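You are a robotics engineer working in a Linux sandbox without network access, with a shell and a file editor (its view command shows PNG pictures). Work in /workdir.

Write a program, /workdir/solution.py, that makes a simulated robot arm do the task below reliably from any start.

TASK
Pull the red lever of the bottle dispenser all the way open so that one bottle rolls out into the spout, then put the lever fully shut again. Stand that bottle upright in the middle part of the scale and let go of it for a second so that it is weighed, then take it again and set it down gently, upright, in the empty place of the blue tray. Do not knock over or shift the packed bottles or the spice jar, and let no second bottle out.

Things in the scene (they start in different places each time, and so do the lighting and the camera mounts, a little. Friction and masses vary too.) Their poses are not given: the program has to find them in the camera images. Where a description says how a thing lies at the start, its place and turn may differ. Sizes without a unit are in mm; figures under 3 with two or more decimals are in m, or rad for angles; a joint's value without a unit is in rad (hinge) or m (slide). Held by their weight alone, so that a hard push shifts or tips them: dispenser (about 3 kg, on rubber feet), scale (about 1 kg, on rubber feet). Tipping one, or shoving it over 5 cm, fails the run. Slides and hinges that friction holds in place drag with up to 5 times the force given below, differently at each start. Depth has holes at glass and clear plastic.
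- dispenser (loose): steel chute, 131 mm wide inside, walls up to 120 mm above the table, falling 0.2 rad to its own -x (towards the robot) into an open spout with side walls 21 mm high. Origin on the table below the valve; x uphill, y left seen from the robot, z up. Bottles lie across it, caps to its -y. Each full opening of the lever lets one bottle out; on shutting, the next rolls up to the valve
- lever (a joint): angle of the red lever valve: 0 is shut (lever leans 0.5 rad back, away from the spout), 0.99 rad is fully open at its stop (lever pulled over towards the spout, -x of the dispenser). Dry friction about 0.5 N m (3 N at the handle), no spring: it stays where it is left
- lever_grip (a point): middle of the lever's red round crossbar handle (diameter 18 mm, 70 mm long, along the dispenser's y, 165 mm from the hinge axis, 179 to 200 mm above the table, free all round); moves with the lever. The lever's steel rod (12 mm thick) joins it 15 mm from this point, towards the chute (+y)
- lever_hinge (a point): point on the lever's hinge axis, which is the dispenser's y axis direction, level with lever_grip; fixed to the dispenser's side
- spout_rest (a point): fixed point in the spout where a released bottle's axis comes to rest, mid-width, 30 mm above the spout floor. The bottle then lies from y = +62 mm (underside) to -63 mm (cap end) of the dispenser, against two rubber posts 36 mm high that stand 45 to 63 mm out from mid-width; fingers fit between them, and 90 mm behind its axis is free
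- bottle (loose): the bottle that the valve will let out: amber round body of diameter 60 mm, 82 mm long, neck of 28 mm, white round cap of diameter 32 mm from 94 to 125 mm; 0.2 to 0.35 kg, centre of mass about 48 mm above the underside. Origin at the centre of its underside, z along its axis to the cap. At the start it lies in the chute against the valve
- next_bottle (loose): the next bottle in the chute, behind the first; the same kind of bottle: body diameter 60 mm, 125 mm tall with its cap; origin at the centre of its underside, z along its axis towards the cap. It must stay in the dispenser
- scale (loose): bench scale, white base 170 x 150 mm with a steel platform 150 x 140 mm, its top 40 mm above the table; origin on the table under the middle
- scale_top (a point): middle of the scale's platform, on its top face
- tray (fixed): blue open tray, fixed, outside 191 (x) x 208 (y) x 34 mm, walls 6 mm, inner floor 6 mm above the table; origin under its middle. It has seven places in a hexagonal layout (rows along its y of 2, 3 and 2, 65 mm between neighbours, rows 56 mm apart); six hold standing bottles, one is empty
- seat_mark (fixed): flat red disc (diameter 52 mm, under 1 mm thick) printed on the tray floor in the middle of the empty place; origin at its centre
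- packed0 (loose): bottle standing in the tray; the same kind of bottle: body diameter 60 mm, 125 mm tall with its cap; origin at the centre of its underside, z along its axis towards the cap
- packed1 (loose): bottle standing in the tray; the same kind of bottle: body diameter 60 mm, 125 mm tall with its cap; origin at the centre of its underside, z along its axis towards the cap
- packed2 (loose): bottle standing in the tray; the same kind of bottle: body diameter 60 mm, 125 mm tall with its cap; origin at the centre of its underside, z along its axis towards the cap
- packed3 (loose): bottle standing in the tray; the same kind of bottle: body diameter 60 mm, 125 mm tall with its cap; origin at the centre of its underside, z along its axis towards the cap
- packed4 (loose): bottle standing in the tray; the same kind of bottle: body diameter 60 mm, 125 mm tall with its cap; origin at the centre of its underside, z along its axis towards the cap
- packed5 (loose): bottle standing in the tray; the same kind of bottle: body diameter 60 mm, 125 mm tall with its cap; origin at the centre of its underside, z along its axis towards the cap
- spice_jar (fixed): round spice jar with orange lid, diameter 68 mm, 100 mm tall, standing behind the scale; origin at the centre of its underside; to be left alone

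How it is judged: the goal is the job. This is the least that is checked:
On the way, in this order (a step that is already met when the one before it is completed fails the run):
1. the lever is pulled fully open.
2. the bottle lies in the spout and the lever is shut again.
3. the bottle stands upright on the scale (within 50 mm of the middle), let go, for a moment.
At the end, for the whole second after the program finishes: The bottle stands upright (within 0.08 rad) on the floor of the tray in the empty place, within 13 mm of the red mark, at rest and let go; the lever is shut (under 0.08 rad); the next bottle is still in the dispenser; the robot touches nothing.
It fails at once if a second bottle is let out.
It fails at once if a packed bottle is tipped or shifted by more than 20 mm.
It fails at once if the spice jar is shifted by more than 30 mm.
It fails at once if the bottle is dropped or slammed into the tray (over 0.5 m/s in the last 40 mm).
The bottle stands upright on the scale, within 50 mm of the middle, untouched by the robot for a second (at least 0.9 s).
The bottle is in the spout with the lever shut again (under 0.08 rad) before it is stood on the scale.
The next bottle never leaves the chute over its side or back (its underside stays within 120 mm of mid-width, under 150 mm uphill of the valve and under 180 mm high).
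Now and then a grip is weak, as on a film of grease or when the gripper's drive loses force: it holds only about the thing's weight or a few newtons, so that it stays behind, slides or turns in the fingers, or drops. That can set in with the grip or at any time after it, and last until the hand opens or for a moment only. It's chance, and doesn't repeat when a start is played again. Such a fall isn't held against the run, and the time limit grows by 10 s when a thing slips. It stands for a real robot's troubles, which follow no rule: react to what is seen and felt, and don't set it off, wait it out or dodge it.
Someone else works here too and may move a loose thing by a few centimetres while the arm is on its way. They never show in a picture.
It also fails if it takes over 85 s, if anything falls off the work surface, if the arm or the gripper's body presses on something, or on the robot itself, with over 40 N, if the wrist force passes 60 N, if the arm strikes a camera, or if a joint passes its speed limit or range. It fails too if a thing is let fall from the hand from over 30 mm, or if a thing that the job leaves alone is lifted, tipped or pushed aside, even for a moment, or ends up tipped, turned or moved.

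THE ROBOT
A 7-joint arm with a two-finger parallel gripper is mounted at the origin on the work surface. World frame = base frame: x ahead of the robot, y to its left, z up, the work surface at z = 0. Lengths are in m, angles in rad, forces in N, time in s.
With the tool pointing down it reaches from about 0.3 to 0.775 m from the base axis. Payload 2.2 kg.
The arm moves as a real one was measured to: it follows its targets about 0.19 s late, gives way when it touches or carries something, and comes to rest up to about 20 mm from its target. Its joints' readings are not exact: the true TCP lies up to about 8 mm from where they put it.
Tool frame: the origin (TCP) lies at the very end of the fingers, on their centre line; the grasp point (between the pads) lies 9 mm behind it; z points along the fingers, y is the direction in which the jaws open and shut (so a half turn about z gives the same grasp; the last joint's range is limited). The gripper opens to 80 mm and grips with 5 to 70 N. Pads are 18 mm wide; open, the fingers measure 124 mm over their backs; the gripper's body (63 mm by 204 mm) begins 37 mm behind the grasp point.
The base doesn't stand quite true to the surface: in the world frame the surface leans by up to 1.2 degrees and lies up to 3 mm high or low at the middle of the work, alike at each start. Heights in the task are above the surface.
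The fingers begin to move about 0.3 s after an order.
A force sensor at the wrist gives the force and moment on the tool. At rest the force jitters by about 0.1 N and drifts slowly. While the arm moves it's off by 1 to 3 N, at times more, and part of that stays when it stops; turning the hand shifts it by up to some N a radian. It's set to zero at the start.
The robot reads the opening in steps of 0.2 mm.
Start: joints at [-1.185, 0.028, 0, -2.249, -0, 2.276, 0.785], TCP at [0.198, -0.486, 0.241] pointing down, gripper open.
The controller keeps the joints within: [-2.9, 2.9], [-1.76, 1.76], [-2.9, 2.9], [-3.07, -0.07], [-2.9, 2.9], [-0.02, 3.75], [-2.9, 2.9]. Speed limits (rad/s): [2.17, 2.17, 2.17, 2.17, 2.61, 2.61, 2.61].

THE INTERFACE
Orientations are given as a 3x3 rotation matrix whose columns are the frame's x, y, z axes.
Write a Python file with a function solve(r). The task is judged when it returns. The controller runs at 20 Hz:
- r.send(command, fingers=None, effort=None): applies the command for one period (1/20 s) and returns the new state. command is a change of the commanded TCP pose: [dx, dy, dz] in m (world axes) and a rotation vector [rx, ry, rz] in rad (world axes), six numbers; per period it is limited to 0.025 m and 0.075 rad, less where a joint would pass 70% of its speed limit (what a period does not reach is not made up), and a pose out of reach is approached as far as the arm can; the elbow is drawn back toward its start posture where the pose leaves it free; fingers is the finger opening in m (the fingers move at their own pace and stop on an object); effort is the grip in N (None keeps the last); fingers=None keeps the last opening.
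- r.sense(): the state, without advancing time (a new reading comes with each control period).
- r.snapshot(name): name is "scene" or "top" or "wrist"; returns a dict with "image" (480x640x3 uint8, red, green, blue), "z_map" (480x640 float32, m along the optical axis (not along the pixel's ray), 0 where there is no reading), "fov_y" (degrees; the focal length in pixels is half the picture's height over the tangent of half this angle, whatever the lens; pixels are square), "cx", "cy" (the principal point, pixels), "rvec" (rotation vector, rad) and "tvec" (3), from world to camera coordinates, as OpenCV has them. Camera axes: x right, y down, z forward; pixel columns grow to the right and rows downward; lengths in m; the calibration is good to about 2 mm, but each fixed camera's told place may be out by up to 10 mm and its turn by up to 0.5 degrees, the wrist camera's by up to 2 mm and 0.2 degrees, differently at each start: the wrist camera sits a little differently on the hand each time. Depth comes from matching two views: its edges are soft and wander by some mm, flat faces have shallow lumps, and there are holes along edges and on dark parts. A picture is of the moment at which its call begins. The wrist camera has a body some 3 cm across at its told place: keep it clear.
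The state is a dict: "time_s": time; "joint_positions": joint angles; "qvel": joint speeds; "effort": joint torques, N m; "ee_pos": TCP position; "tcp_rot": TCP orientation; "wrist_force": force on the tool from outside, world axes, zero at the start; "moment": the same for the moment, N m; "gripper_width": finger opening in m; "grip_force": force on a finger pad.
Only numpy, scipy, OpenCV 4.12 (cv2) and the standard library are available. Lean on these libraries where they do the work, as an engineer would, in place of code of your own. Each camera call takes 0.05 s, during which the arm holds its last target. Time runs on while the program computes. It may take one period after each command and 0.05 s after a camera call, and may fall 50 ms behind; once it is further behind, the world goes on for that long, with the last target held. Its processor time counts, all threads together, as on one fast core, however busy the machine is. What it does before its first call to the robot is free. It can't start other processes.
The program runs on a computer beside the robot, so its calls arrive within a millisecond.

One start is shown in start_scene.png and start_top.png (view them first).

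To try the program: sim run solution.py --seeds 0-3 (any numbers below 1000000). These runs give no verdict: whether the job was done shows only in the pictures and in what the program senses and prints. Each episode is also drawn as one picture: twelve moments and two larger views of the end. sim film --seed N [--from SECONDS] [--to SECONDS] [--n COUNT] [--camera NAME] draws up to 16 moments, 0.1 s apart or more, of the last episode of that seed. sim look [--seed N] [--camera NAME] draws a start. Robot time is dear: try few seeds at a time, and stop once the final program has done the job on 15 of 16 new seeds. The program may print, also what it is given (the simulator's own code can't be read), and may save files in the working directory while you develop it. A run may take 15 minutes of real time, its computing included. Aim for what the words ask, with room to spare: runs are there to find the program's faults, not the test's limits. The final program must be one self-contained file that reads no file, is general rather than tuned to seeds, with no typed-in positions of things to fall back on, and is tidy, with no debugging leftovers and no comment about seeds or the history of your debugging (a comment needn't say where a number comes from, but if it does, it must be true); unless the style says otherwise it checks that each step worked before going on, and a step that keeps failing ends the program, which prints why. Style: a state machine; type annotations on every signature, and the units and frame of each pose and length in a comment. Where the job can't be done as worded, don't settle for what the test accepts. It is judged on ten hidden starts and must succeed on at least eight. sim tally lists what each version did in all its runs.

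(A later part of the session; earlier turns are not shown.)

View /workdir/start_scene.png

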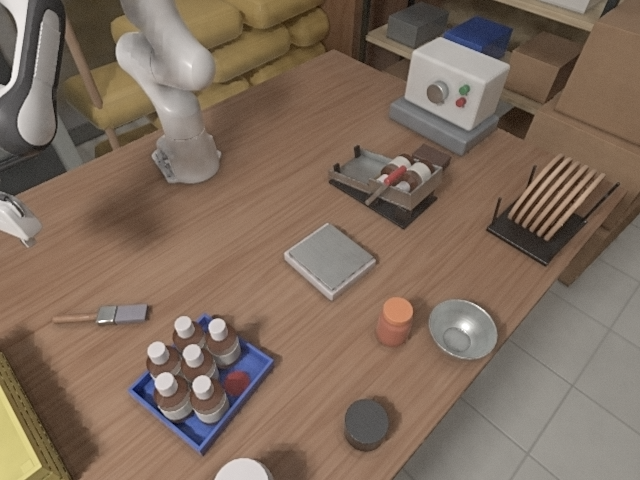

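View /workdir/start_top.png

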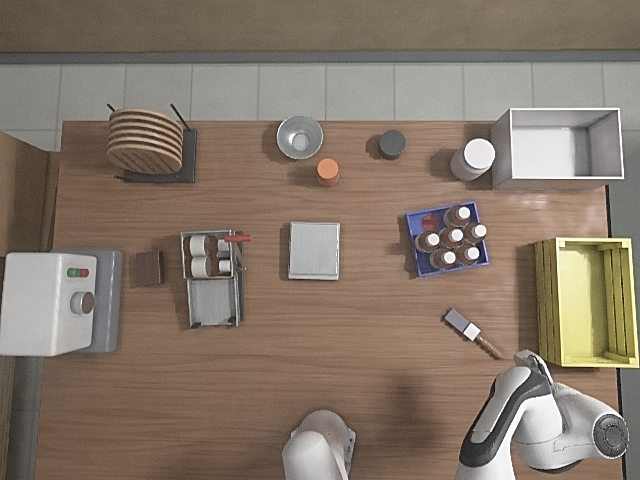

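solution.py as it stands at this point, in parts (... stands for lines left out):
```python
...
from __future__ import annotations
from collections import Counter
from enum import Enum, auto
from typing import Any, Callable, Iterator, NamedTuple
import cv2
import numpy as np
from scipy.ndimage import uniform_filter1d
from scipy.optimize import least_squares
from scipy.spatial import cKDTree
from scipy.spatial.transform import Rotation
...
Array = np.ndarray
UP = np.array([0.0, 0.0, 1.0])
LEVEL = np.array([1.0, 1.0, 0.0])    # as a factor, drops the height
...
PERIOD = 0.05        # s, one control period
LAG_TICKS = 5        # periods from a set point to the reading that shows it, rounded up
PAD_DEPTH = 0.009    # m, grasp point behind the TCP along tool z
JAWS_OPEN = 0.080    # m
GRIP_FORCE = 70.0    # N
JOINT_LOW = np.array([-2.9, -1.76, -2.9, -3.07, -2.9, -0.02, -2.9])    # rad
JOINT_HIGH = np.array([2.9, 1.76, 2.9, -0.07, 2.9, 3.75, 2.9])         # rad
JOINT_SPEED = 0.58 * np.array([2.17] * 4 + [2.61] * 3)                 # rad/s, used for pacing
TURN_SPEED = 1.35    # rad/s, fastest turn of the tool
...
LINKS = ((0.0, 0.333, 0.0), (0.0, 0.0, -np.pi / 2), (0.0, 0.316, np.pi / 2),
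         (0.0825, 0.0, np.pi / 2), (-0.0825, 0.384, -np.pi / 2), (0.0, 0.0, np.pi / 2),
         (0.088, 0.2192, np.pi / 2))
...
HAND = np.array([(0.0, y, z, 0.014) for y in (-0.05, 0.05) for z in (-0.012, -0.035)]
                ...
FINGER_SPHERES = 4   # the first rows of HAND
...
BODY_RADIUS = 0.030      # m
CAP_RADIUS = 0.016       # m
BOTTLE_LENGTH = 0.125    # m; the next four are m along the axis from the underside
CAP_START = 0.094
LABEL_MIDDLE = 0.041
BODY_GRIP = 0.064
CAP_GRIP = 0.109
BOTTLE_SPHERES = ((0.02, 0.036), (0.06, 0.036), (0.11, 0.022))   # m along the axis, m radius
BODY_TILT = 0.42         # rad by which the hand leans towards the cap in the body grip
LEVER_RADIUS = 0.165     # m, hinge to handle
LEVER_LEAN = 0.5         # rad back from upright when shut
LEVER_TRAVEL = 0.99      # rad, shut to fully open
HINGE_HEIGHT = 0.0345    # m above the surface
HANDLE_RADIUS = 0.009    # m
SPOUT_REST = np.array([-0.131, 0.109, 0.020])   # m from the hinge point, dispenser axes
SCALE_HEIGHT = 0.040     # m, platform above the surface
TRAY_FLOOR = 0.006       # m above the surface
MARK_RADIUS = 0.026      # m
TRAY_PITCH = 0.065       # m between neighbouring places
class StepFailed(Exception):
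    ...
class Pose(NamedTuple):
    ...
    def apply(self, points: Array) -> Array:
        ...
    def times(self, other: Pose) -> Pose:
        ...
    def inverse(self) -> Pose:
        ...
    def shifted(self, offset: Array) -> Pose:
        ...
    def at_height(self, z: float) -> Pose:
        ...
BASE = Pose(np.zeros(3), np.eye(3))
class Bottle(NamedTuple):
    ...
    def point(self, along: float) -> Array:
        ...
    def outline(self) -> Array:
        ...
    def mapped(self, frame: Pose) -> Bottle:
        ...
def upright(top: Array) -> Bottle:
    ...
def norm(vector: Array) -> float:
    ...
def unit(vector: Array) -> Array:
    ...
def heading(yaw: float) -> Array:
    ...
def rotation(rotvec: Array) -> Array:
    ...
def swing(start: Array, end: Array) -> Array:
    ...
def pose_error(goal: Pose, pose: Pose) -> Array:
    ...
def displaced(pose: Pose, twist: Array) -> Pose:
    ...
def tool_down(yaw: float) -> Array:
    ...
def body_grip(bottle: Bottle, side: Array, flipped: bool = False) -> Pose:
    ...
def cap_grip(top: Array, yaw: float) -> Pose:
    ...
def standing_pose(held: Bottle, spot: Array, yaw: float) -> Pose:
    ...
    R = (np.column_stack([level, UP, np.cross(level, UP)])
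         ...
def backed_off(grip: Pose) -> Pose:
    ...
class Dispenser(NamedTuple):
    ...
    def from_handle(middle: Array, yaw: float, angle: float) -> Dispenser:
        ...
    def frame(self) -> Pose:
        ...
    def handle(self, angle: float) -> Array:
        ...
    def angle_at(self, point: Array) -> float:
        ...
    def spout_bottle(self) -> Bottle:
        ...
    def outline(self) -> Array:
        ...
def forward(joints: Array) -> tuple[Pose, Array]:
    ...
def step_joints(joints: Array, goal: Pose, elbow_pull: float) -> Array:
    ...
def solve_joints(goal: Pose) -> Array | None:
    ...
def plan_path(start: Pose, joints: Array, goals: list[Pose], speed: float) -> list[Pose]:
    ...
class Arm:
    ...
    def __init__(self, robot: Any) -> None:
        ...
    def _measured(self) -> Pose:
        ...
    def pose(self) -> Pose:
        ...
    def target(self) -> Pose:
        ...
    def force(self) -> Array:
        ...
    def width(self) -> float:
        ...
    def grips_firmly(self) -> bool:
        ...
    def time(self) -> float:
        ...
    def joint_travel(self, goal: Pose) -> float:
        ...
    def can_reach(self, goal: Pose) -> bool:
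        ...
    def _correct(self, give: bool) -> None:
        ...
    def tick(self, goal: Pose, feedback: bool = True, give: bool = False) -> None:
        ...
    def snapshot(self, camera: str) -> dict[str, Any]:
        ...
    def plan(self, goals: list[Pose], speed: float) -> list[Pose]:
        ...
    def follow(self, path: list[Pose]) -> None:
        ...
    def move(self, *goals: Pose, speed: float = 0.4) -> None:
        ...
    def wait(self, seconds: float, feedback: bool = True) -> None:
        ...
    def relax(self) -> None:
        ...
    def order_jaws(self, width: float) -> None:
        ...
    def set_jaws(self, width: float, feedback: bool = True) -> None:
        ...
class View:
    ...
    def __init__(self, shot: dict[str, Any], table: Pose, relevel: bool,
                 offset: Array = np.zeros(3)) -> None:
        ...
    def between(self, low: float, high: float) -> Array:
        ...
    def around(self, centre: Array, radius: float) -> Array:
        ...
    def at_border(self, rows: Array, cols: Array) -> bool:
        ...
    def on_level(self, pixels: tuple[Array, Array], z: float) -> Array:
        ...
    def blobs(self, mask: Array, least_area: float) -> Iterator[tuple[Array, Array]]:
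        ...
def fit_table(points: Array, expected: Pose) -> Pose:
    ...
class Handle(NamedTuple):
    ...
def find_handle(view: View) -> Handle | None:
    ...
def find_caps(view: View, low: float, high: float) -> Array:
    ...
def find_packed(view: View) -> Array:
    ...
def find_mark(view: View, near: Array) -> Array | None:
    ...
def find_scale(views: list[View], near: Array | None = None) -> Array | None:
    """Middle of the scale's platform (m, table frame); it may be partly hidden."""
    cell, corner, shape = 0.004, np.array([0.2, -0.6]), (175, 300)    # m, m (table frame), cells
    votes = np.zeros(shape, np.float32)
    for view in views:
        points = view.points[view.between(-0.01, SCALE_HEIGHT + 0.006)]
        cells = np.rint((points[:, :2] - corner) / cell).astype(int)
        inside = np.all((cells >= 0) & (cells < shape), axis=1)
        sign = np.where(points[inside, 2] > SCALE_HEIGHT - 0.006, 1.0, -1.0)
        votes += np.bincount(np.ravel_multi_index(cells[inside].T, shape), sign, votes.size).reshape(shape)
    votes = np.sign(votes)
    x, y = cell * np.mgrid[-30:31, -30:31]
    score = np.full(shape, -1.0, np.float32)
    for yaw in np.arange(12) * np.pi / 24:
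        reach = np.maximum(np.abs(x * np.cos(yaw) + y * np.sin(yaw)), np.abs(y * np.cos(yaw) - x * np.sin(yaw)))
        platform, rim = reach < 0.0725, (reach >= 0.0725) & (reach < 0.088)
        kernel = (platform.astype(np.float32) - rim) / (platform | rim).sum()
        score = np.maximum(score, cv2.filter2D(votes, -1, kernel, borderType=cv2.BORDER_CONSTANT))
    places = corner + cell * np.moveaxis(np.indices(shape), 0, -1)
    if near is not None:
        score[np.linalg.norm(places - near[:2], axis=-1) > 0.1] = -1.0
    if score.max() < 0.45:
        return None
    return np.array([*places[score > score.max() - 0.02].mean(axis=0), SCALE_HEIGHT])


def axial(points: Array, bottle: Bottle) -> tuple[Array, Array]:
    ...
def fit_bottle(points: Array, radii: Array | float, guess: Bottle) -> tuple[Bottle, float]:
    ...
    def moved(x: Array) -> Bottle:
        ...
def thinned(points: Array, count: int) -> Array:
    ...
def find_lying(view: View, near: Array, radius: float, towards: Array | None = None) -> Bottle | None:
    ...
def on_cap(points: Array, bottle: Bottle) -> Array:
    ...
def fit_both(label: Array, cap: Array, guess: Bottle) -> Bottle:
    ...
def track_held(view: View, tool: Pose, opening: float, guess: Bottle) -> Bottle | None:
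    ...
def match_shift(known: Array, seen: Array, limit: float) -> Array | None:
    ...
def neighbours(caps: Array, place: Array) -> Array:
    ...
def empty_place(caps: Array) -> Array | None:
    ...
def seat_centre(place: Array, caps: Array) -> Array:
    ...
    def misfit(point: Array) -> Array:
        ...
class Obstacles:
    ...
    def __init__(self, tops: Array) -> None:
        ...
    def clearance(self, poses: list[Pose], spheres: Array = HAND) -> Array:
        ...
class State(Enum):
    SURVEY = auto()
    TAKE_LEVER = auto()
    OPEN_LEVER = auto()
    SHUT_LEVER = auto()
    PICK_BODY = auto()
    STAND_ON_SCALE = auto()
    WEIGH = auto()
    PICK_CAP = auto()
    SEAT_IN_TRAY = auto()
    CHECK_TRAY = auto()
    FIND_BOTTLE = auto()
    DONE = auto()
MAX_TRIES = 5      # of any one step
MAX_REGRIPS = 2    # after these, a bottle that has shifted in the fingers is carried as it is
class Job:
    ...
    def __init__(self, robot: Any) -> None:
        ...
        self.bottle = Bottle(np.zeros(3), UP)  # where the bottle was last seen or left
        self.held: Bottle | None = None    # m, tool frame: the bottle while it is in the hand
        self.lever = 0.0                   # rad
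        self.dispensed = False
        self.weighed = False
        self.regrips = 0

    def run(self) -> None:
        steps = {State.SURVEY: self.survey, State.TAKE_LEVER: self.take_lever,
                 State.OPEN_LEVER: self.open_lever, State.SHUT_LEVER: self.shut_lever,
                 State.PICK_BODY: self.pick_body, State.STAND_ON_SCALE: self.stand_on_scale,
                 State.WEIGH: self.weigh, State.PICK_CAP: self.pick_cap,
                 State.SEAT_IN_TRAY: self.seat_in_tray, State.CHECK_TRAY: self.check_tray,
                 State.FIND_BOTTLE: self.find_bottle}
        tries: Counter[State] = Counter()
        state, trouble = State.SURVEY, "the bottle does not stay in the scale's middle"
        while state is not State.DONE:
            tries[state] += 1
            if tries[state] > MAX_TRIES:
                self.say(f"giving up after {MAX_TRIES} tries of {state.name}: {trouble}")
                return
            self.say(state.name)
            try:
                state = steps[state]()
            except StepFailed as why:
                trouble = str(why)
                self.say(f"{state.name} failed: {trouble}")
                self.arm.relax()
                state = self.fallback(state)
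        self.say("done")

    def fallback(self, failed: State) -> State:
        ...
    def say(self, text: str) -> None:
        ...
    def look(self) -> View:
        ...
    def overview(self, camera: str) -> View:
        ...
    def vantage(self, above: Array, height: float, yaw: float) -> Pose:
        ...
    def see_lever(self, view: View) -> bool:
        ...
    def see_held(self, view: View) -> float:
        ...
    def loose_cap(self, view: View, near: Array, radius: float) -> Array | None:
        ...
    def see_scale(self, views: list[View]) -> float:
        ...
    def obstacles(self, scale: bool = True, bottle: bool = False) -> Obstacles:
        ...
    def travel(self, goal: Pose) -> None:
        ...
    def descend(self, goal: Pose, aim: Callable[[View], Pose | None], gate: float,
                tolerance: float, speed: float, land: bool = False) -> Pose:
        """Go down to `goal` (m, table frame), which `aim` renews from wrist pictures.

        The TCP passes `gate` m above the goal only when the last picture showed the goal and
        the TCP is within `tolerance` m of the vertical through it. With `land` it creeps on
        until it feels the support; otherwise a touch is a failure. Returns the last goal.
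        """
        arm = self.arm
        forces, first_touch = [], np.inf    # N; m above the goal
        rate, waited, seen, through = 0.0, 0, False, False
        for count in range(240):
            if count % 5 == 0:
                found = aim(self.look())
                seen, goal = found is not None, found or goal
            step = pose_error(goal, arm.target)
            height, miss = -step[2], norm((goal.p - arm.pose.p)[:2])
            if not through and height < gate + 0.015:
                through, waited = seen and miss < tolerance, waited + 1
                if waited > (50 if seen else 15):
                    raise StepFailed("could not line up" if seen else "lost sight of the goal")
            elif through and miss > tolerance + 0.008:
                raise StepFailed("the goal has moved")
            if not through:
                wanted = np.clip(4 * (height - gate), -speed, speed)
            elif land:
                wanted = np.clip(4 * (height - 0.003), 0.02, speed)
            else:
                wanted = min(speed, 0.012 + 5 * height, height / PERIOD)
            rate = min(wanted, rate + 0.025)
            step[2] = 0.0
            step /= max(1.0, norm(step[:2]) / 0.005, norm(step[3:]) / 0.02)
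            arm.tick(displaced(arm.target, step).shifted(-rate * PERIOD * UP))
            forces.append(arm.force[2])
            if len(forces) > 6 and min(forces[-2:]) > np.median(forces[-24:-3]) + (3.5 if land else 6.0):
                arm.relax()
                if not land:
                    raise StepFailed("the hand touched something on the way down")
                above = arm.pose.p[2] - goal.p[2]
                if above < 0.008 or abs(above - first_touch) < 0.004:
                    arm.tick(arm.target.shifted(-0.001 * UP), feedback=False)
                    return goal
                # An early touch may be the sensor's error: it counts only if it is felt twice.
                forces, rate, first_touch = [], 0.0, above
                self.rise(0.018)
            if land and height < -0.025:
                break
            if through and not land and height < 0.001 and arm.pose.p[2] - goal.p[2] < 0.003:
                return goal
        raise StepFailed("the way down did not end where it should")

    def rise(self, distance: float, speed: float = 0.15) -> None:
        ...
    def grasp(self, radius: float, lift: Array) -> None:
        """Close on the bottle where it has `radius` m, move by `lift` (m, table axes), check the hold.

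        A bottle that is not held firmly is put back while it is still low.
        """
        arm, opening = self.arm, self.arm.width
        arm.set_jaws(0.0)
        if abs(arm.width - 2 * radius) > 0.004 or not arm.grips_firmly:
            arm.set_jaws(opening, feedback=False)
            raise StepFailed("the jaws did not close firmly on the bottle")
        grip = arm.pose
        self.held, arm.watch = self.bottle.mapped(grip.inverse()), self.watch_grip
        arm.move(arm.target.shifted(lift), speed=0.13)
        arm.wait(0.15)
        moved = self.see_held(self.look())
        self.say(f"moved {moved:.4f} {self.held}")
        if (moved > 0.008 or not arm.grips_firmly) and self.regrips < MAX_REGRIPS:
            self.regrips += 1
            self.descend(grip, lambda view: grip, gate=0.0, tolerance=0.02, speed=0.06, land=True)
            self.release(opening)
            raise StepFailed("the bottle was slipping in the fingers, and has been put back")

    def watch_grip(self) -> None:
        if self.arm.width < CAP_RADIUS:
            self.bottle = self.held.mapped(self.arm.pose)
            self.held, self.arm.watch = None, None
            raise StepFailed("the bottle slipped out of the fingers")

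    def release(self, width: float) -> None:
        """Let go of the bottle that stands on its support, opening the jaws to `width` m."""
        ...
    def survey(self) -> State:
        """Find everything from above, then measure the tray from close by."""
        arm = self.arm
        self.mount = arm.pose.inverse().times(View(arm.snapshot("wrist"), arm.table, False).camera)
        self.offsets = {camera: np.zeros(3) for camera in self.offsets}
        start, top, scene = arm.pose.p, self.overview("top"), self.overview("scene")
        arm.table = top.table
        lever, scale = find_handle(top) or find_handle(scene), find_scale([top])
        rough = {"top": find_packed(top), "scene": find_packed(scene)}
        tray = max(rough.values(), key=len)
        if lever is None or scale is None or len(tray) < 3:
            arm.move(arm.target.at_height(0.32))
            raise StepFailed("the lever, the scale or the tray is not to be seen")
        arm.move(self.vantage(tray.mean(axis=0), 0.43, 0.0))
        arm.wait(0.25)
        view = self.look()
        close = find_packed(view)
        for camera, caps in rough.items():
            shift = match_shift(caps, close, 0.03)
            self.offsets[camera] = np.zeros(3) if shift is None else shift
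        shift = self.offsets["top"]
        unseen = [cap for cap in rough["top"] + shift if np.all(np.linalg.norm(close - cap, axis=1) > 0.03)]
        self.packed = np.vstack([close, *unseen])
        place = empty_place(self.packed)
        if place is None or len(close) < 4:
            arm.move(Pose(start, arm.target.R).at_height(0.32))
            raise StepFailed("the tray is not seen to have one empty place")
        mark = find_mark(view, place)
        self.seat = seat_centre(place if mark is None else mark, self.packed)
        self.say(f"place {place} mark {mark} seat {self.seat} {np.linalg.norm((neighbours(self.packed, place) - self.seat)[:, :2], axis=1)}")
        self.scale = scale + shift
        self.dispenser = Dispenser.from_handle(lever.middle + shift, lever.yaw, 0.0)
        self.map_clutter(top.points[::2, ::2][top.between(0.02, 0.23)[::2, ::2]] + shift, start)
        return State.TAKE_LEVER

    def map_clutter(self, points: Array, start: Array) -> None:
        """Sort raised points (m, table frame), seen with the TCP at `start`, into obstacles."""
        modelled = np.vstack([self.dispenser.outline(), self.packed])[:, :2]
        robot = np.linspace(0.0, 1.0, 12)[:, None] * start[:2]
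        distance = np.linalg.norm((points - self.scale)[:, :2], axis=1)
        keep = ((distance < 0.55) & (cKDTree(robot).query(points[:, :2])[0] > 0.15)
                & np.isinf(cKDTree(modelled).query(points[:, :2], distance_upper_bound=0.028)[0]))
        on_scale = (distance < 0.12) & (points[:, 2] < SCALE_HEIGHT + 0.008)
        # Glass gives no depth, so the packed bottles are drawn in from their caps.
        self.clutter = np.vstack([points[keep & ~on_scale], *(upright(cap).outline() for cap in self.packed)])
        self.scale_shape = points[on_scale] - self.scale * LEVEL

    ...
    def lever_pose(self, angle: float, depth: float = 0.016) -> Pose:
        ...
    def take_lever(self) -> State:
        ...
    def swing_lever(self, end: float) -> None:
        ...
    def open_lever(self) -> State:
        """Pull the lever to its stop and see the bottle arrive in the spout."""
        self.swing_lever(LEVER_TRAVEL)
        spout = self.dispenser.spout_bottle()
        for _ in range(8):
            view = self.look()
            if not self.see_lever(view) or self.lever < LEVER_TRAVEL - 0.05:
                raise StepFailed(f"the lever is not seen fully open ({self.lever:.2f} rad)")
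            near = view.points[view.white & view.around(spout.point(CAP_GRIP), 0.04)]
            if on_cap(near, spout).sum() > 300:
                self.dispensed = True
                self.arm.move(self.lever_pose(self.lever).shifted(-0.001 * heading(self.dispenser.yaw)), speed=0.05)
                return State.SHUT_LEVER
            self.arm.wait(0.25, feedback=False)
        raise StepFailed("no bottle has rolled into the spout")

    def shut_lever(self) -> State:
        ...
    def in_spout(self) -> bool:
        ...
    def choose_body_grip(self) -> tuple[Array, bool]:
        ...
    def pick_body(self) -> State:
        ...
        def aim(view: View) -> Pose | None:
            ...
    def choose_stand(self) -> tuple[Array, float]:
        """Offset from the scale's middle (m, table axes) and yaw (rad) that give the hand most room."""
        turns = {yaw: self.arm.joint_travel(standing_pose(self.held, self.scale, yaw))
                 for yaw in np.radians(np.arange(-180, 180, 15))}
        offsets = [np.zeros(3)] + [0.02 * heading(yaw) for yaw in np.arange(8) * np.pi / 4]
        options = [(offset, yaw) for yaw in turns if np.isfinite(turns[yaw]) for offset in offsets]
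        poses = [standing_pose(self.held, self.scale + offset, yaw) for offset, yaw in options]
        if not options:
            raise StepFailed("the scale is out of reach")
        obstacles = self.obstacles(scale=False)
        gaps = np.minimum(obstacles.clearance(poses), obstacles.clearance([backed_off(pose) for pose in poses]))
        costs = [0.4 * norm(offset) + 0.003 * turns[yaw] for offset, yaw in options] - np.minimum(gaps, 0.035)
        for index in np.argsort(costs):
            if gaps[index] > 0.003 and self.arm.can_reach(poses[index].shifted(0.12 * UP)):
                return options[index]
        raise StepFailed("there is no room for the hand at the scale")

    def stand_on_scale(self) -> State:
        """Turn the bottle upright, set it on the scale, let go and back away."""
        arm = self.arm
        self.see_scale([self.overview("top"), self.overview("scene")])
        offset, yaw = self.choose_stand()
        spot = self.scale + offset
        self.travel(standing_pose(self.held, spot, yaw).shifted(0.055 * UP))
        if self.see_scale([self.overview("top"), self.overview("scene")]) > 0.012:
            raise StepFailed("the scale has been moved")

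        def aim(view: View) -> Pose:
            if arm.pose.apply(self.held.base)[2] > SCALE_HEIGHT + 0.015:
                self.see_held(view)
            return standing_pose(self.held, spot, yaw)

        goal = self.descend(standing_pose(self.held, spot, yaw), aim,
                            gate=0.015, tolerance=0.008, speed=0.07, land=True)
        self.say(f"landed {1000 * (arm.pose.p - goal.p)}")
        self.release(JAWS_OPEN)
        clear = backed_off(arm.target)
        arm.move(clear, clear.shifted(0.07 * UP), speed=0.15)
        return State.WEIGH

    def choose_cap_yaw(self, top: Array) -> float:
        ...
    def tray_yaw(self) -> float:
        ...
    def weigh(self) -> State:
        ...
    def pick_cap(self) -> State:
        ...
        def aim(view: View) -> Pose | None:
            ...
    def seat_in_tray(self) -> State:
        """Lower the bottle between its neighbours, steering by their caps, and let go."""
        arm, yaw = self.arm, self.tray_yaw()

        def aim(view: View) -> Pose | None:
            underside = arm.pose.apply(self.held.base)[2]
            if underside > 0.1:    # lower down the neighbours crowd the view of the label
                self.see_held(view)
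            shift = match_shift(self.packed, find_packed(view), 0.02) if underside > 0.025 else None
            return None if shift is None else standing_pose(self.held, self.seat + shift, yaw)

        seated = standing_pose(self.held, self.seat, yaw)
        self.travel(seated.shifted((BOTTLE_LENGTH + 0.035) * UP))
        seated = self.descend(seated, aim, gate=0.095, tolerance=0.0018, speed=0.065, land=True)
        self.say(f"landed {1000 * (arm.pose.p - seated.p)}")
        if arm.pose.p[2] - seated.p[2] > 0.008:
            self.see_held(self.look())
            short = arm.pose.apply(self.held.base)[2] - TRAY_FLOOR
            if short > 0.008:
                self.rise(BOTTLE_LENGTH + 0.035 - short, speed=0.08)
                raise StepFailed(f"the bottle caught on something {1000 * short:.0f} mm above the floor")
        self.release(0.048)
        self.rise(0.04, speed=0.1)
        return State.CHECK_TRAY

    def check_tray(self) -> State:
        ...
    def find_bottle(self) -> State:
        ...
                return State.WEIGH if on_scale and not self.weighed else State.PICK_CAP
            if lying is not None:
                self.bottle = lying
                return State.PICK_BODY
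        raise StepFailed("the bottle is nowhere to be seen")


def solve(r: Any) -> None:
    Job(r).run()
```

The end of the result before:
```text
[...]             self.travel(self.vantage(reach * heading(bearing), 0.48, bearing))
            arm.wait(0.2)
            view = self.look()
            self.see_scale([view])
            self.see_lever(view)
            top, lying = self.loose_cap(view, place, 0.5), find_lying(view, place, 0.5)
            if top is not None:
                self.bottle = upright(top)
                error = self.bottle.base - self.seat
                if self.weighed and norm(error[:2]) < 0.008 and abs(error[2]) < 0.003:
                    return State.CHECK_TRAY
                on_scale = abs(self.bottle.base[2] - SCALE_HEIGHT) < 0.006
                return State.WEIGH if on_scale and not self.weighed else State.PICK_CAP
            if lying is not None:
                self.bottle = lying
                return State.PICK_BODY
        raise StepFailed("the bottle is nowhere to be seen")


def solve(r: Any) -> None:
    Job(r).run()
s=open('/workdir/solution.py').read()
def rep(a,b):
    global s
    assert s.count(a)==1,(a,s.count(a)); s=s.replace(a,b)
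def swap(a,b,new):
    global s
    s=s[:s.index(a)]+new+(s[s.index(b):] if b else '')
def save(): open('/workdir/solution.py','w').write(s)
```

```bash
cd /workdir && cp solution.py dev/solution_before_tidy.py && python3 - <<'EOF'
exec(open('dev/ed.py').read())
rep('''        self.say(f"moved {moved:.4f} {self.held}")\n''','')
rep('''        self.say(f"place {place} mark {mark} seat {self.seat} {np.linalg.norm((neighbours(self.packed, place) - self.seat)[:, :2], axis=1)}")\n''','')
rep('''        goal = self.descend(standing_pose(self.held, spot, yaw), aim,
                            gate=0.015, tolerance=0.008, speed=0.07, land=True)
        self.say(f"landed {1000 * (arm.pose.p - goal.p)}")
''','''        self.descend(standing_pose(self.held, spot, yaw), aim,
                     gate=0.015, tolerance=0.008, speed=0.07, land=True)
''')
rep('''        self.say(f"landed {1000 * (arm.pose.p - seated.p)}")\n''','')
rep('''            if land and height < -0.025:
                break
''','''            if land and through and goal.p[2] - arm.pose.p[2] > 0.013:
                arm.relax()    # the bottle rests on its support and the fingers slide down it
                return goal
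            if land and height < -0.025:
                break
''')
rep('''        state, trouble = State.SURVEY, "the bottle does not stay in the scale's middle"
''','''        state, trouble = State.SURVEY, "its result does not last"
''')
rep('''                self.arm.move(self.lever_pose(self.lever).shifted(-0.001 * heading(self.dispenser.yaw)), speed=0.05)
''','''                downhill = -heading(self.dispenser.yaw)
                self.arm.move(self.lever_pose(self.lever).shifted(0.001 * downhill), speed=0.05)
''')
rep('''        reach = np.maximum(np.abs(x * np.cos(yaw) + y * np.sin(yaw)), np.abs(y * np.cos(yaw) - x * np.sin(yaw)))
''','''        reach = np.maximum(np.abs(x * np.cos(yaw) + y * np.sin(yaw)),
                           np.abs(y * np.cos(yaw) - x * np.sin(yaw)))
''')
rep('''        self.clutter = np.vstack([points[keep & ~on_scale], *(upright(cap).outline() for cap in self.packed)])
''','''        bottles = [upright(cap).outline() for cap in self.packed]
        self.clutter = np.vstack([points[keep & ~on_scale], *bottles])
''')
rep('''        gaps = np.minimum(obstacles.clearance(poses), obstacles.clearance([backed_off(pose) for pose in poses]))
        costs = [0.4 * norm(offset) + 0.003 * turns[yaw] for offset, yaw in options] - np.minimum(gaps, 0.035)
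        for index in np.argsort(costs):
''','''        gaps = np.minimum(obstacles.clearance(poses),
                          obstacles.clearance([backed_off(pose) for pose in poses]))
        costs = [0.4 * norm(offset) + 0.003 * turns[yaw] for offset, yaw in options]
        for index in np.argsort(costs - np.minimum(gaps, 0.035)):
''')
rep('''        unseen = [cap for cap in rough["top"] + shift if np.all(np.linalg.norm(close - cap, axis=1) > 0.03)]
''','''        unseen = [cap for cap in rough["top"] + shift
                  if np.all(np.linalg.norm(close - cap, axis=1) > 0.03)]
''')
rep('''        votes += np.bincount(np.ravel_multi_index(cells[inside].T, shape), sign, votes.size).reshape(shape)
''','''        index = np.ravel_multi_index(cells[inside].T, shape)
        votes += np.bincount(index, sign, votes.size).reshape(shape)
''')
rep('''    def watch_grip(self) -> None:
''','''    def watch_grip(self) -> None:
        """Fail the step at once if the jaws have shut on nothing."""
''')
rep('''    def run(self) -> None:
''','''    def run(self) -> None:
        """Run the steps until the job is done or one of them has been tried too often."""
''')
rep('''def solve(r: Any) -> None:
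''','''def solve(r: Any) -> None:
    """Do the job with robot `r`."""
''')
save()
EOF
awk 'length>108{print FILENAME": "FNR": "length}' solution.py; python3 -m pyflakes solution.py 2>&1 | head; grep -n -i -E "seed|debug|TODO|hack" solution.py
python3 - <<'EOF'
import ast,re
src=open('/workdir/solution.py').read(); t=ast.parse(src)
for n in ast.walk(t):
    if isinstance(n,ast.FunctionDef):
        if n.returns is None: print('noret',n.name)
        for a in n.args.args+n.args.kwonlyargs+([n.args.vararg] if n.args.vararg else []):
            if a.annotation is None and a.arg!='self': print('noann',n.name,a.arg)
        if len(re.findall(r'\b'+n.name+r'\b',src))<2: print('unused',n.name)
for n in t.body:
    if isinstance(n,ast.Assign):
        nm=n.targets[0].id
        if len(re.findall(r'\b'+nm+r'\b',src))<2: print('unused',nm)
EOF
md5sum solution.py; sim run solution.py --seeds 100-103
```

```text
unused solve
611a72163abdd7f7e8b13719dce4eacb  solution.py
seed 100: ran (38.78 s, 0.28 s of it while the program computed)
  peaks (forces smoothed over 0.04 s; joint_speed as a share of its limit): {'wrist_N': 10.48, 'joint_speed': 0.61}
  printed:
      0.0 s  SURVEY
      1.9 s  TAKE_LEVER
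      6.2 s  OPEN_LEVER
      9.7 s  SHUT_LEVER
     13.8 s  PICK_BODY
     18.4 s  STAND_ON_SCALE
     24.4 s  WEIGH
     26.2 s  the bottle stands 9 mm from the scale's middle
     26.2 s  PICK_CAP
     29.4 s  SEAT_IN_TRAY
     36.2 s  CHECK_TRAY
     37.5 s  the bottle stands 0.7 mm from its place's middle; the packed bottles in view have moved by up to 1.0 mm
     37.5 s  done
seed 101: stopped at 22.84 s: the arm or the gripper's body pressed on something with over 40 N (arm wrist1 on lever_c3) (22.84 s, 0.38 s of it while the program computed)
  peaks (forces smoothed over 0.04 s; joint_speed as a share of its limit): {'wrist_N': 11.37, 'joint_speed': 0.6}
  printed:
      0.0 s  SURVEY
      1.9 s  TAKE_LEVER
      5.9 s  OPEN_LEVER
      9.2 s  SHUT_LEVER
     13.3 s  PICK_BODY
     17.9 s  STAND_ON_SCALE
seed 102: ran (40.3 s, 0.55 s of it while the program computed)
  peaks (forces smoothed over 0.04 s; joint_speed as a share of its limit): {'wrist_N': 8.02, 'joint_speed': 0.56}; upsets: ['scale was moved 26 mm at 20.0 s']
  printed:
      0.0 s  SURVEY
      2.1 s  TAKE_LEVER
      6.1 s  OPEN_LEVER
      9.5 s  SHUT_LEVER
     13.6 s  PICK_BODY
     18.1 s  STAND_ON_SCALE
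     21.0 s  STAND_ON_SCALE failed: the scale has been moved
     21.0 s  STAND_ON_SCALE
     25.5 s  WEIGH
     27.4 s  the bottle stands 3 mm from the scale's middle
     27.4 s  PICK_CAP
     30.6 s  SEAT_IN_TRAY
     37.8 s  CHECK_TRAY
     39.0 s  the bottle stands 0.9 mm from its place's middle; the packed bottles in view have moved by up to 0.8 mm
     39.0 s  done
seed 103: ran (37.9 s, 0.2 s of it while the program computed)
  peaks (forces smoothed over 0.04 s; joint_speed as a share of its limit): {'wrist_N': 10.37, 'joint_speed': 0.62}; upsets: ['scale was moved 18 mm at 7.4 s']
  printed:
      0.0 s  SURVEY
      1.9 s  TAKE_LEVER
      6.0 s  OPEN_LEVER
      9.1 s  SHUT_LEVER
     13.8 s  PICK_BODY
     18.3 s  STAND_ON_SCALE
     24.2 s  WEIGH
     25.9 s  the bottle stands 11 mm from the scale's middle
     25.9 s  PICK_CAP
     29.1 s  SEAT_IN_TRAY
     35.4 s  CHECK_TRAY
     36.6 s  the bottle stands 2.8 mm from its place's middle; the packed bottles in view have moved by up to 0.9 mm
     36.6 s  done
seed 100 drawn, picture: /workdir/pics/film_22_100.png
seed 101 drawn, picture: /workdir/pics/film_22_101.png
seed 102 drawn, picture: /workdir/pics/film_22_102.png
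seed 103 drawn, picture: /workdir/pics/film_22_103.png
4 run
```

View /workdir/pics/film_22_101.png

```bash
cd /workdir && sim film --seed 101 --from 19.5 --to 22.84 --n 9 --camera scene; sim film --seed 101 --from 19.5 --to 22.84 --n 9 --camera top; cat dev/mkrec.py; cat dev/show.py
```

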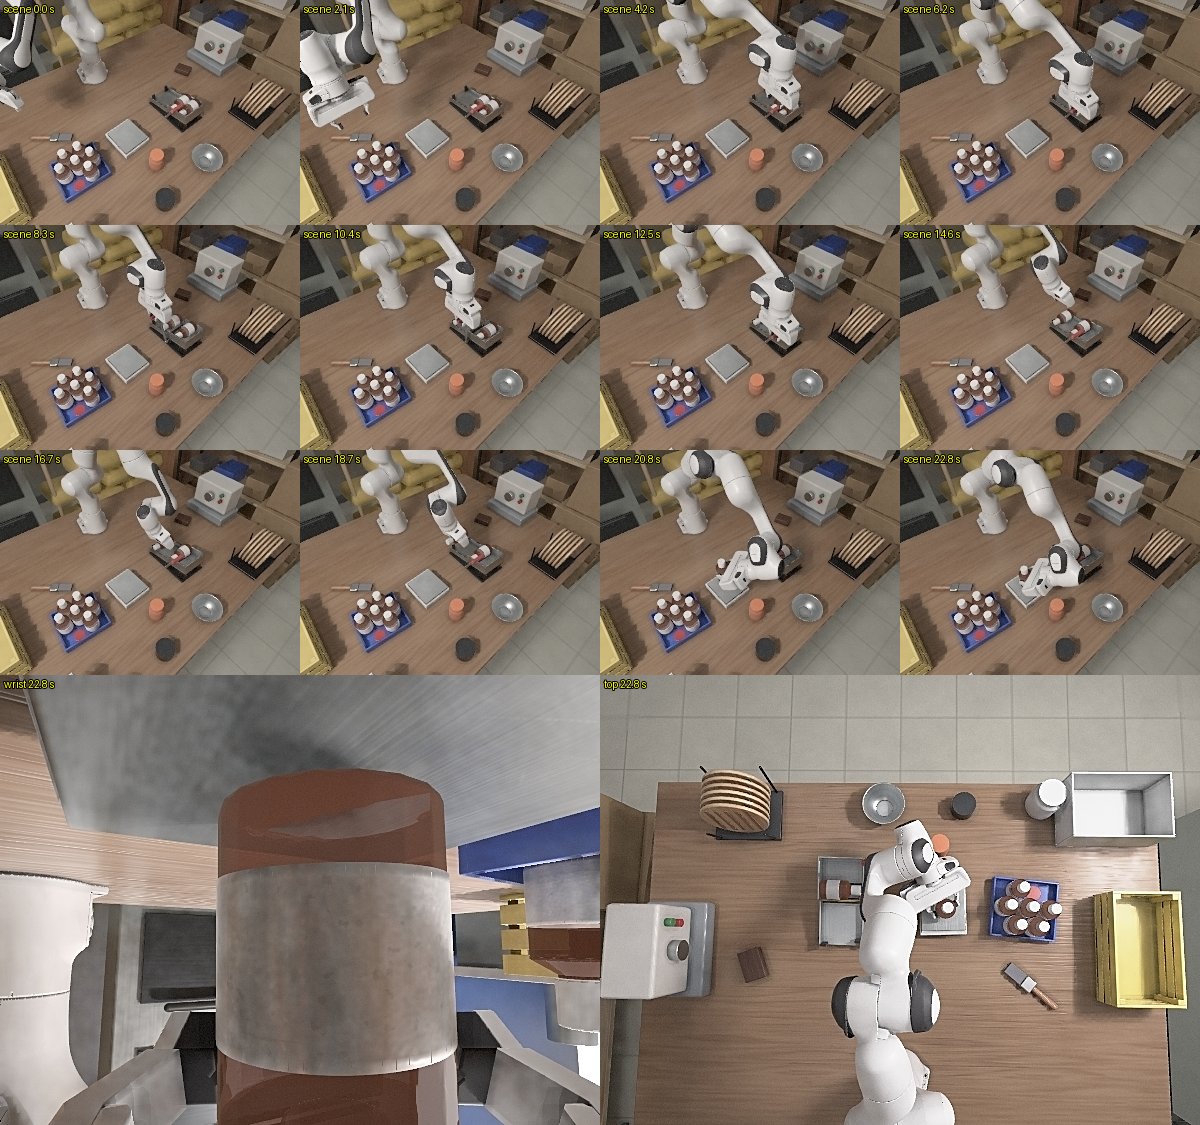

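```text
picture: /workdir/pics/part_2_101.png
picture: /workdir/pics/part_3_101.png
# builds dev/rec.py = solution.py + a recorder around the robot (+ optional fault script)
import sys
src=open('/workdir/solution.py').read()
src+='''

def fault(job,fingers,effort): return fingers,effort
'''+(open(sys.argv[1]).read() if len(sys.argv)>1 else '')+'''
def solve(r):
    import pickle,traceback,os,time
    np.set_printoptions(precision=4,suppress=True,linewidth=170)
    log=[];shots=[]
    class Rec:
        def sense(s): return r.sense()
        def send(s,c,fingers=None,effort=None):
            fingers,effort=fault(job,fingers,effort)
            st=r.send(c,fingers=fingers,effort=effort); log.append((np.array(c),fingers,st,job.arm._wanted[-1].p,job.arm._wanted[-1].R,job.arm._trim.copy())); return st
        def snapshot(s,n):
            st=r.sense(); c=r.snapshot(n); shots.append((n,st,c,tuple(job.arm.table))); return c
    job=Job(Rec())
    try: job.run()
    except BaseException: print(traceback.format_exc())
    finally:
        name='/workdir/dev/data/run_%d'%(time.time()*100%1e7); os.mkdir(name)
        pickle.dump(log,open(name+'/log.pkl','wb'))
        for i in range(0,len(shots),20): pickle.dump(shots[i:i+20],open(name+'/s%03d.pkl'%i,'wb'))
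        print('saved',name)
'''
open('/workdir/dev/rec.py','w').write(src)
import sys; sys.path[:0]=['dev','.']
from common import *
log,shots=load(sys.argv[1])
t0,t1=map(float,sys.argv[3:5])
if sys.argv[2]=='log':
    k=int(sys.argv[5]) if len(sys.argv)>5 else 2
    np.set_printoptions(precision=1,floatmode='fixed',sign=' ')
    for c,f,s,p,R,tr in log[::k]:
        if t0<=s['time_s']<=t1: print('%.2f'%s['time_s'],s['ee_pos']*1e3,'e',(s['ee_pos']-p)*1e3,(Rot.from_matrix(s['tcp_rot']@R.T).as_rotvec()*1e3).round().astype(int),'tr',tr[:3]*1e3,'F',s['wrist_force'],'M',(s['moment']*100).round().astype(int),'w %.1f g %.0f'%(s['gripper_width']*1e3,s['grip_force']))
elif sys.argv[2]=='q':
    np.set_printoptions(precision=2)
    for c,f,s,p,R,tr in log[::6]:
        if t0<=s['time_s']<=t1: print('%.2f'%s['time_s'],s['joint_positions'],((s['ee_pos']-p)*1e3).round())
else:
    ims=[]
    for n,st,c,_ in shots:
        if t0<=st['time_s']<=t1 and sys.argv[2] in (n,'all'):
            z=c['z_map']; d=cv2.applyColorMap(np.clip(z/(0.3 if n=='wrist' else 1.5)*255,0,255).astype(np.uint8),cv2.COLORMAP_TURBO); d[z==0]=0
            im=cv2.resize(np.hstack([c['image'][...,::-1],d]),None,fx=.6,fy=.6,interpolation=cv2.INTER_AREA)
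            cv2.putText(im,'%.2f'%st['time_s'],(5,20),0,.6,(0,255,255),2); ims.append(im)
    if len(ims)%2: ims.append(ims[0]*0)
    cv2.imwrite('dev/data/o.png',np.vstack([np.hstack(ims[i:i+2]) for i in range(0,len(ims),2)]))
```

View /workdir/pics/part_2_101.png

```bash
cd /workdir && cat dev/common.py; ls -la dev dev/data; du -sh dev/data; sim tally
```

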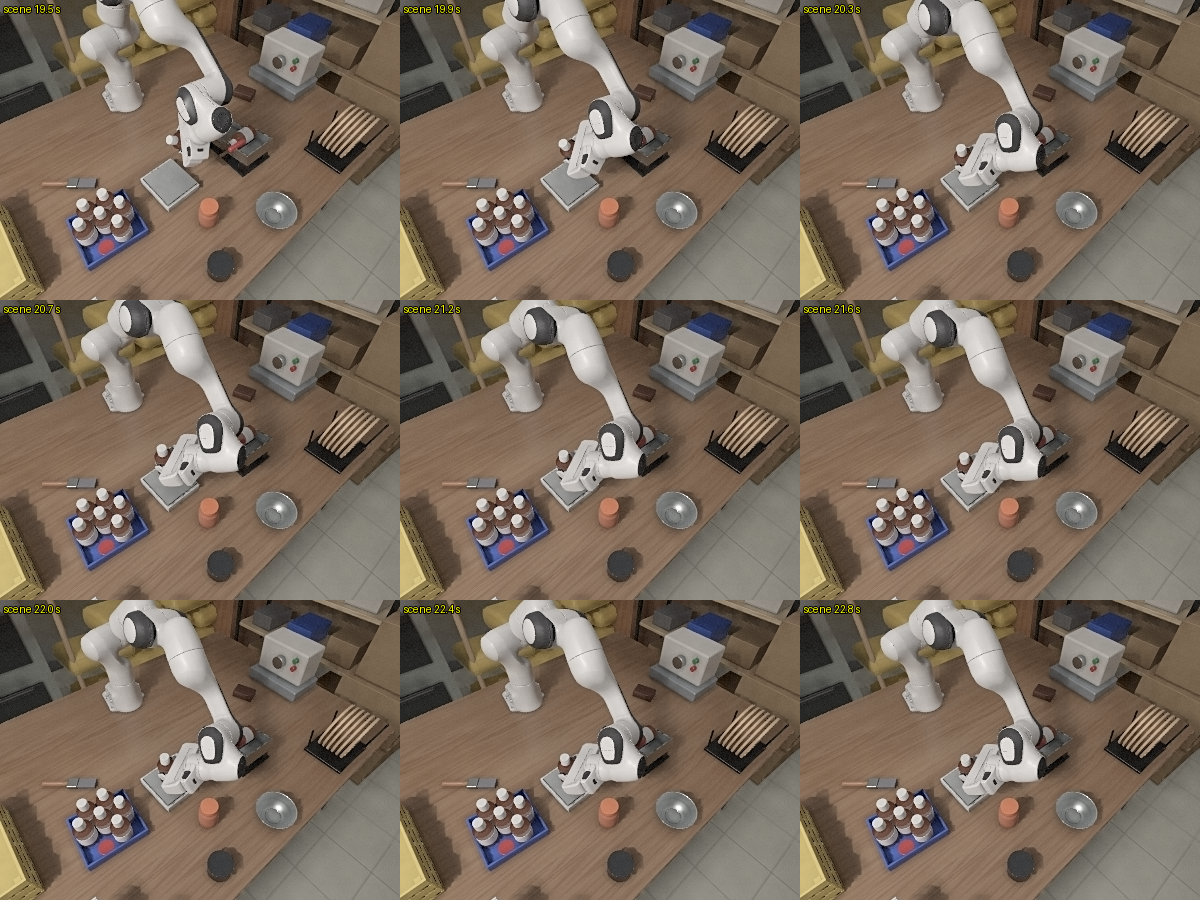

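```text
import pickle,numpy as np,cv2
from scipy.spatial.transform import Rotation as Rot
np.set_printoptions(precision=4,suppress=True,linewidth=170)
def cloud(c):
    R=cv2.Rodrigues(np.array(c['rvec']))[0]; C=-R.T@np.array(c['tvec'])
    z=c['z_map'];f=240/np.tan(np.radians(c['fov_y'])/2)
    v,u=np.mgrid[:480,:640]
    return np.stack([(u-c['cx'])/f*z,(v-c['cy'])/f*z,z],-1)@R+C, z>0
def plot(P,col,ax,lim,sc=3000,order=None):
    W=int((lim[1]-lim[0])*sc);H=int((lim[3]-lim[2])*sc)
    im=np.full((H,W,3),255,np.uint8)
    for g in np.arange(-1,1,0.02):
        x=int((g-lim[0])*sc); y=int((lim[3]-g)*sc)
        cv2.line(im,(x,0),(x,H),(230,220,200)); cv2.line(im,(0,y),(W,y),(230,220,200))
    if order is not None:
        o=np.argsort(order);P=P[o];col=col[o]
    x=((P[:,ax[0]]-lim[0])*sc).astype(int);y=((lim[3]-P[:,ax[1]])*sc).astype(int)
    k=(x>=0)&(x<W-1)&(y>=0)&(y<H-1)
    for dx in(0,1):
        for dy in (0,1): im[y[k]+dy,x[k]+dx]=col[k][:,::-1]
    for g in np.arange(-1,1,0.02):
        x=int((g-lim[0])*sc); y=int((lim[3]-g)*sc)
        cv2.putText(im,'%d'%round(g*1000),(x,H-4),0,0.35,(255,0,0));cv2.putText(im,'%d'%round(g*1000),(2,y),0,0.35,(255,0,0))
    return im
def load(d):
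    import glob
    if not d.startswith('dev'): d='dev/data/run_'+d
    return pickle.load(open(d+'/log.pkl','rb')),sum((pickle.load(open(f,'rb')) for f in sorted(glob.glob(d+'/s*.pkl'))),[])
dev:
total 424
drwxr-xr-x  3 agent agent  4096 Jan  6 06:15 .
drwxr-xr-x  4 agent agent  4096 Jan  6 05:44 ..
-rw-r--r--  1 agent agent  1001 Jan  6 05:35 an1.py
-rw-r--r--  1 agent agent  1523 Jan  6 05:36 an2.py
-rw-r--r--  1 agent agent   540 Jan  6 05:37 an3.py
-rw-r--r--  1 agent agent  1469 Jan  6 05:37 an4.py
-rw-r--r--  1 agent agent   738 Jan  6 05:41 an5.py
-rw-r--r--  1 agent agent  1392 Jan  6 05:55 common.py
drwxr-xr-x 14 agent agent  4096 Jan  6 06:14 data
-rw-r--r--  1 agent agent   264 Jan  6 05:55 ed.py
-rw-r--r--  1 agent agent   488 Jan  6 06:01 f_10.py
-rw-r--r--  1 agent agent   487 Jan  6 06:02 f_11.py
-rw-r--r--  1 agent agent   485 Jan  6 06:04 f_12.py
-rw-r--r--  1 agent agent   489 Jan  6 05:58 f_9.py
-rw-r--r--  1 agent agent   437 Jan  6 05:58 fault.py
-rw-r--r--  1 agent agent 70427 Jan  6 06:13 fault_run.py
-rw-r--r--  1 agent agent   235 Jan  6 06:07 flip.py
-rw-r--r--  1 agent agent   225 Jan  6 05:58 frun.sh
-rw-r--r--  1 agent agent  1415 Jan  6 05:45 ident.py
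-rw-r--r--  1 agent agent  2143 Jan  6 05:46 ident2.py
-rw-r--r--  1 agent agent  1556 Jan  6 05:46 ident3.py
-rw-r--r--  1 agent agent  1137 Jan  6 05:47 ident4.py
-rw-r--r--  1 agent agent  1595 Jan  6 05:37 kin.py
-rw-r--r--  1 agent agent  1260 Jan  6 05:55 mkrec.py
-rw-r--r--  1 agent agent  1414 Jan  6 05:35 probe1.py
-rw-r--r--  1 agent agent 41453 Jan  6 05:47 probe2.py
-rw-r--r--  1 agent agent 70427 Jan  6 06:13 rec.py
-rw-r--r--  1 agent agent  1383 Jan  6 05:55 show.py
-rw-r--r--  1 agent agent 69189 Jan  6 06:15 solution_before_tidy.py
-rw-r--r--  1 agent agent  1004 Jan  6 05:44 t1.py
-rw-r--r--  1 agent agent  1356 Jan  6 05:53 t2.py
-rw-r--r--  1 agent agent   701 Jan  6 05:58 t3.py
-rw-r--r--  1 agent agent   453 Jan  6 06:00 t4.py
-rw-r--r--  1 agent agent   818 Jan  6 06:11 t5.py
-rw-r--r--  1 agent agent   661 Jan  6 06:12 t6.py
-rw-r--r--  1 agent agent 40660 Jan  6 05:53 v1.py
-rw-r--r--  1 agent agent   237 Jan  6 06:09 weak.py

dev/data:
total 99036
drwxr-xr-x 14 agent agent     4096 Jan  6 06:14 .
drwxr-xr-x  3 agent agent     4096 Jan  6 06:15 ..
-rw-r--r--  1 agent agent   878862 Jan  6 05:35 closed_wrist.png
-rw-r--r--  1 agent agent   878642 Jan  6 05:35 disp2_wrist.png
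-rw-r--r--  1 agent agent   896761 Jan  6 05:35 disp3_wrist.png
-rw-r--r--  1 agent agent   885121 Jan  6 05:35 disp_scene.png
-rw-r--r--  1 agent agent   951989 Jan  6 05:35 disp_top.png
-rw-r--r--  1 agent agent   876621 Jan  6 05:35 disp_wrist.png
-rw-r--r--  1 agent agent  1406725 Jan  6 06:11 o.png
-rw-r--r--  1 agent agent   839424 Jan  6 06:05 o1.png
-rw-r--r--  1 agent agent 23902375 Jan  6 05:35 probe1.pkl
-rw-r--r--  1 agent agent 65363253 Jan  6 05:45 run_143077.pkl
drwxr-xr-x  2 agent agent     4096 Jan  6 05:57 run_1502076
drwxr-xr-x  2 agent agent     4096 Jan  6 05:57 run_1502198
drwxr-xr-x  2 agent agent     4096 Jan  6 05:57 run_1502290
drwxr-xr-x  2 agent agent     4096 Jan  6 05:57 run_1504396
drwxr-xr-x  2 agent agent     4096 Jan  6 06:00 run_1521129
drwxr-xr-x  2 agent agent     4096 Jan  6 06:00 run_1522349
drwxr-xr-x  2 agent agent     4096 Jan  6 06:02 run_1535411
drwxr-xr-x  2 agent agent     4096 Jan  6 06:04 run_1546751
drwxr-xr-x  2 agent agent     4096 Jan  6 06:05 run_1554389
drwxr-xr-x  2 agent agent     4096 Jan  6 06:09 run_1576771
drwxr-xr-x  2 agent agent     4096 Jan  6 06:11 run_1586374
drwxr-xr-x  2 agent agent     4096 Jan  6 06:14 run_1605888
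-rw-r--r--  1 agent agent   887607 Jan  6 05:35 scale_wrist.png
-rw-r--r--  1 agent agent   885345 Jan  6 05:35 start_scene.png
-rw-r--r--  1 agent agent   966456 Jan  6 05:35 start_top.png
-rw-r--r--  1 agent agent   869632 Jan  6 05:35 start_wrist.png
-rw-r--r--  1 agent agent   838015 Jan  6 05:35 tray_wrist.png
1.7G	dev/data
versions 1-2: 2 runs
version 3, dev/probe2.py: 1 runs, on seeds 1; peak wrist force 3 N, highest fall 0 mm, largest shift of a thing to be left alone 0 mm
version 4, dev/rec.py: 3 runs, on seeds 2-4; peak wrist force 13 N, highest fall 0 mm, largest shift of a thing to be left alone 0 mm
version 5, dev/rec.py: 4 runs, on seeds 5-8; peak wrist force 12 N, highest fall 0 mm, largest shift of a thing to be left alone 0 mm
version 6, dev/fault_run.py: 1 runs, on seeds 9; peak wrist force 11 N, highest fall 52 mm, largest shift of a thing to be left alone 0 mm
version 7, dev/fault_run.py: 1 runs, on seeds 10; peak wrist force 4 N, highest fall 0 mm, largest shift of a thing to be left alone 0 mm
version 8, dev/fault_run.py: 1 runs, on seeds 10; peak wrist force 12 N, highest fall 86 mm, largest shift of a thing to be left alone 0 mm
version 9, dev/fault_run.py: 1 runs, on seeds 11; peak wrist force 11 N, highest fall 41 mm, largest shift of a thing to be left alone 5 mm
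version 10, dev/fault_run.py: 1 runs, on seeds 12; peak wrist force 12 N, highest fall 0 mm, largest shift of a thing to be left alone 0 mm
version 11, dev/fault_run.py: 1 runs, on seeds 13; peak wrist force 13 N, highest fall 0 mm, largest shift of a thing to be left alone 0 mm
version 12, dev/fault_run.py: 1 runs, on seeds 14; peak wrist force 8 N, highest fall 0 mm, largest shift of a thing to be left alone 0 mm
version 13, dev/fault_run.py: 1 runs, on seeds 13; peak wrist force 13 N, highest fall 0 mm, largest shift of a thing to be left alone 0 mm
version 14, solution.py as it stands: 4 runs, on seeds 100-103; peak wrist force 11 N, highest fall 0 mm, largest shift of a thing to be left alone 0 mm
```

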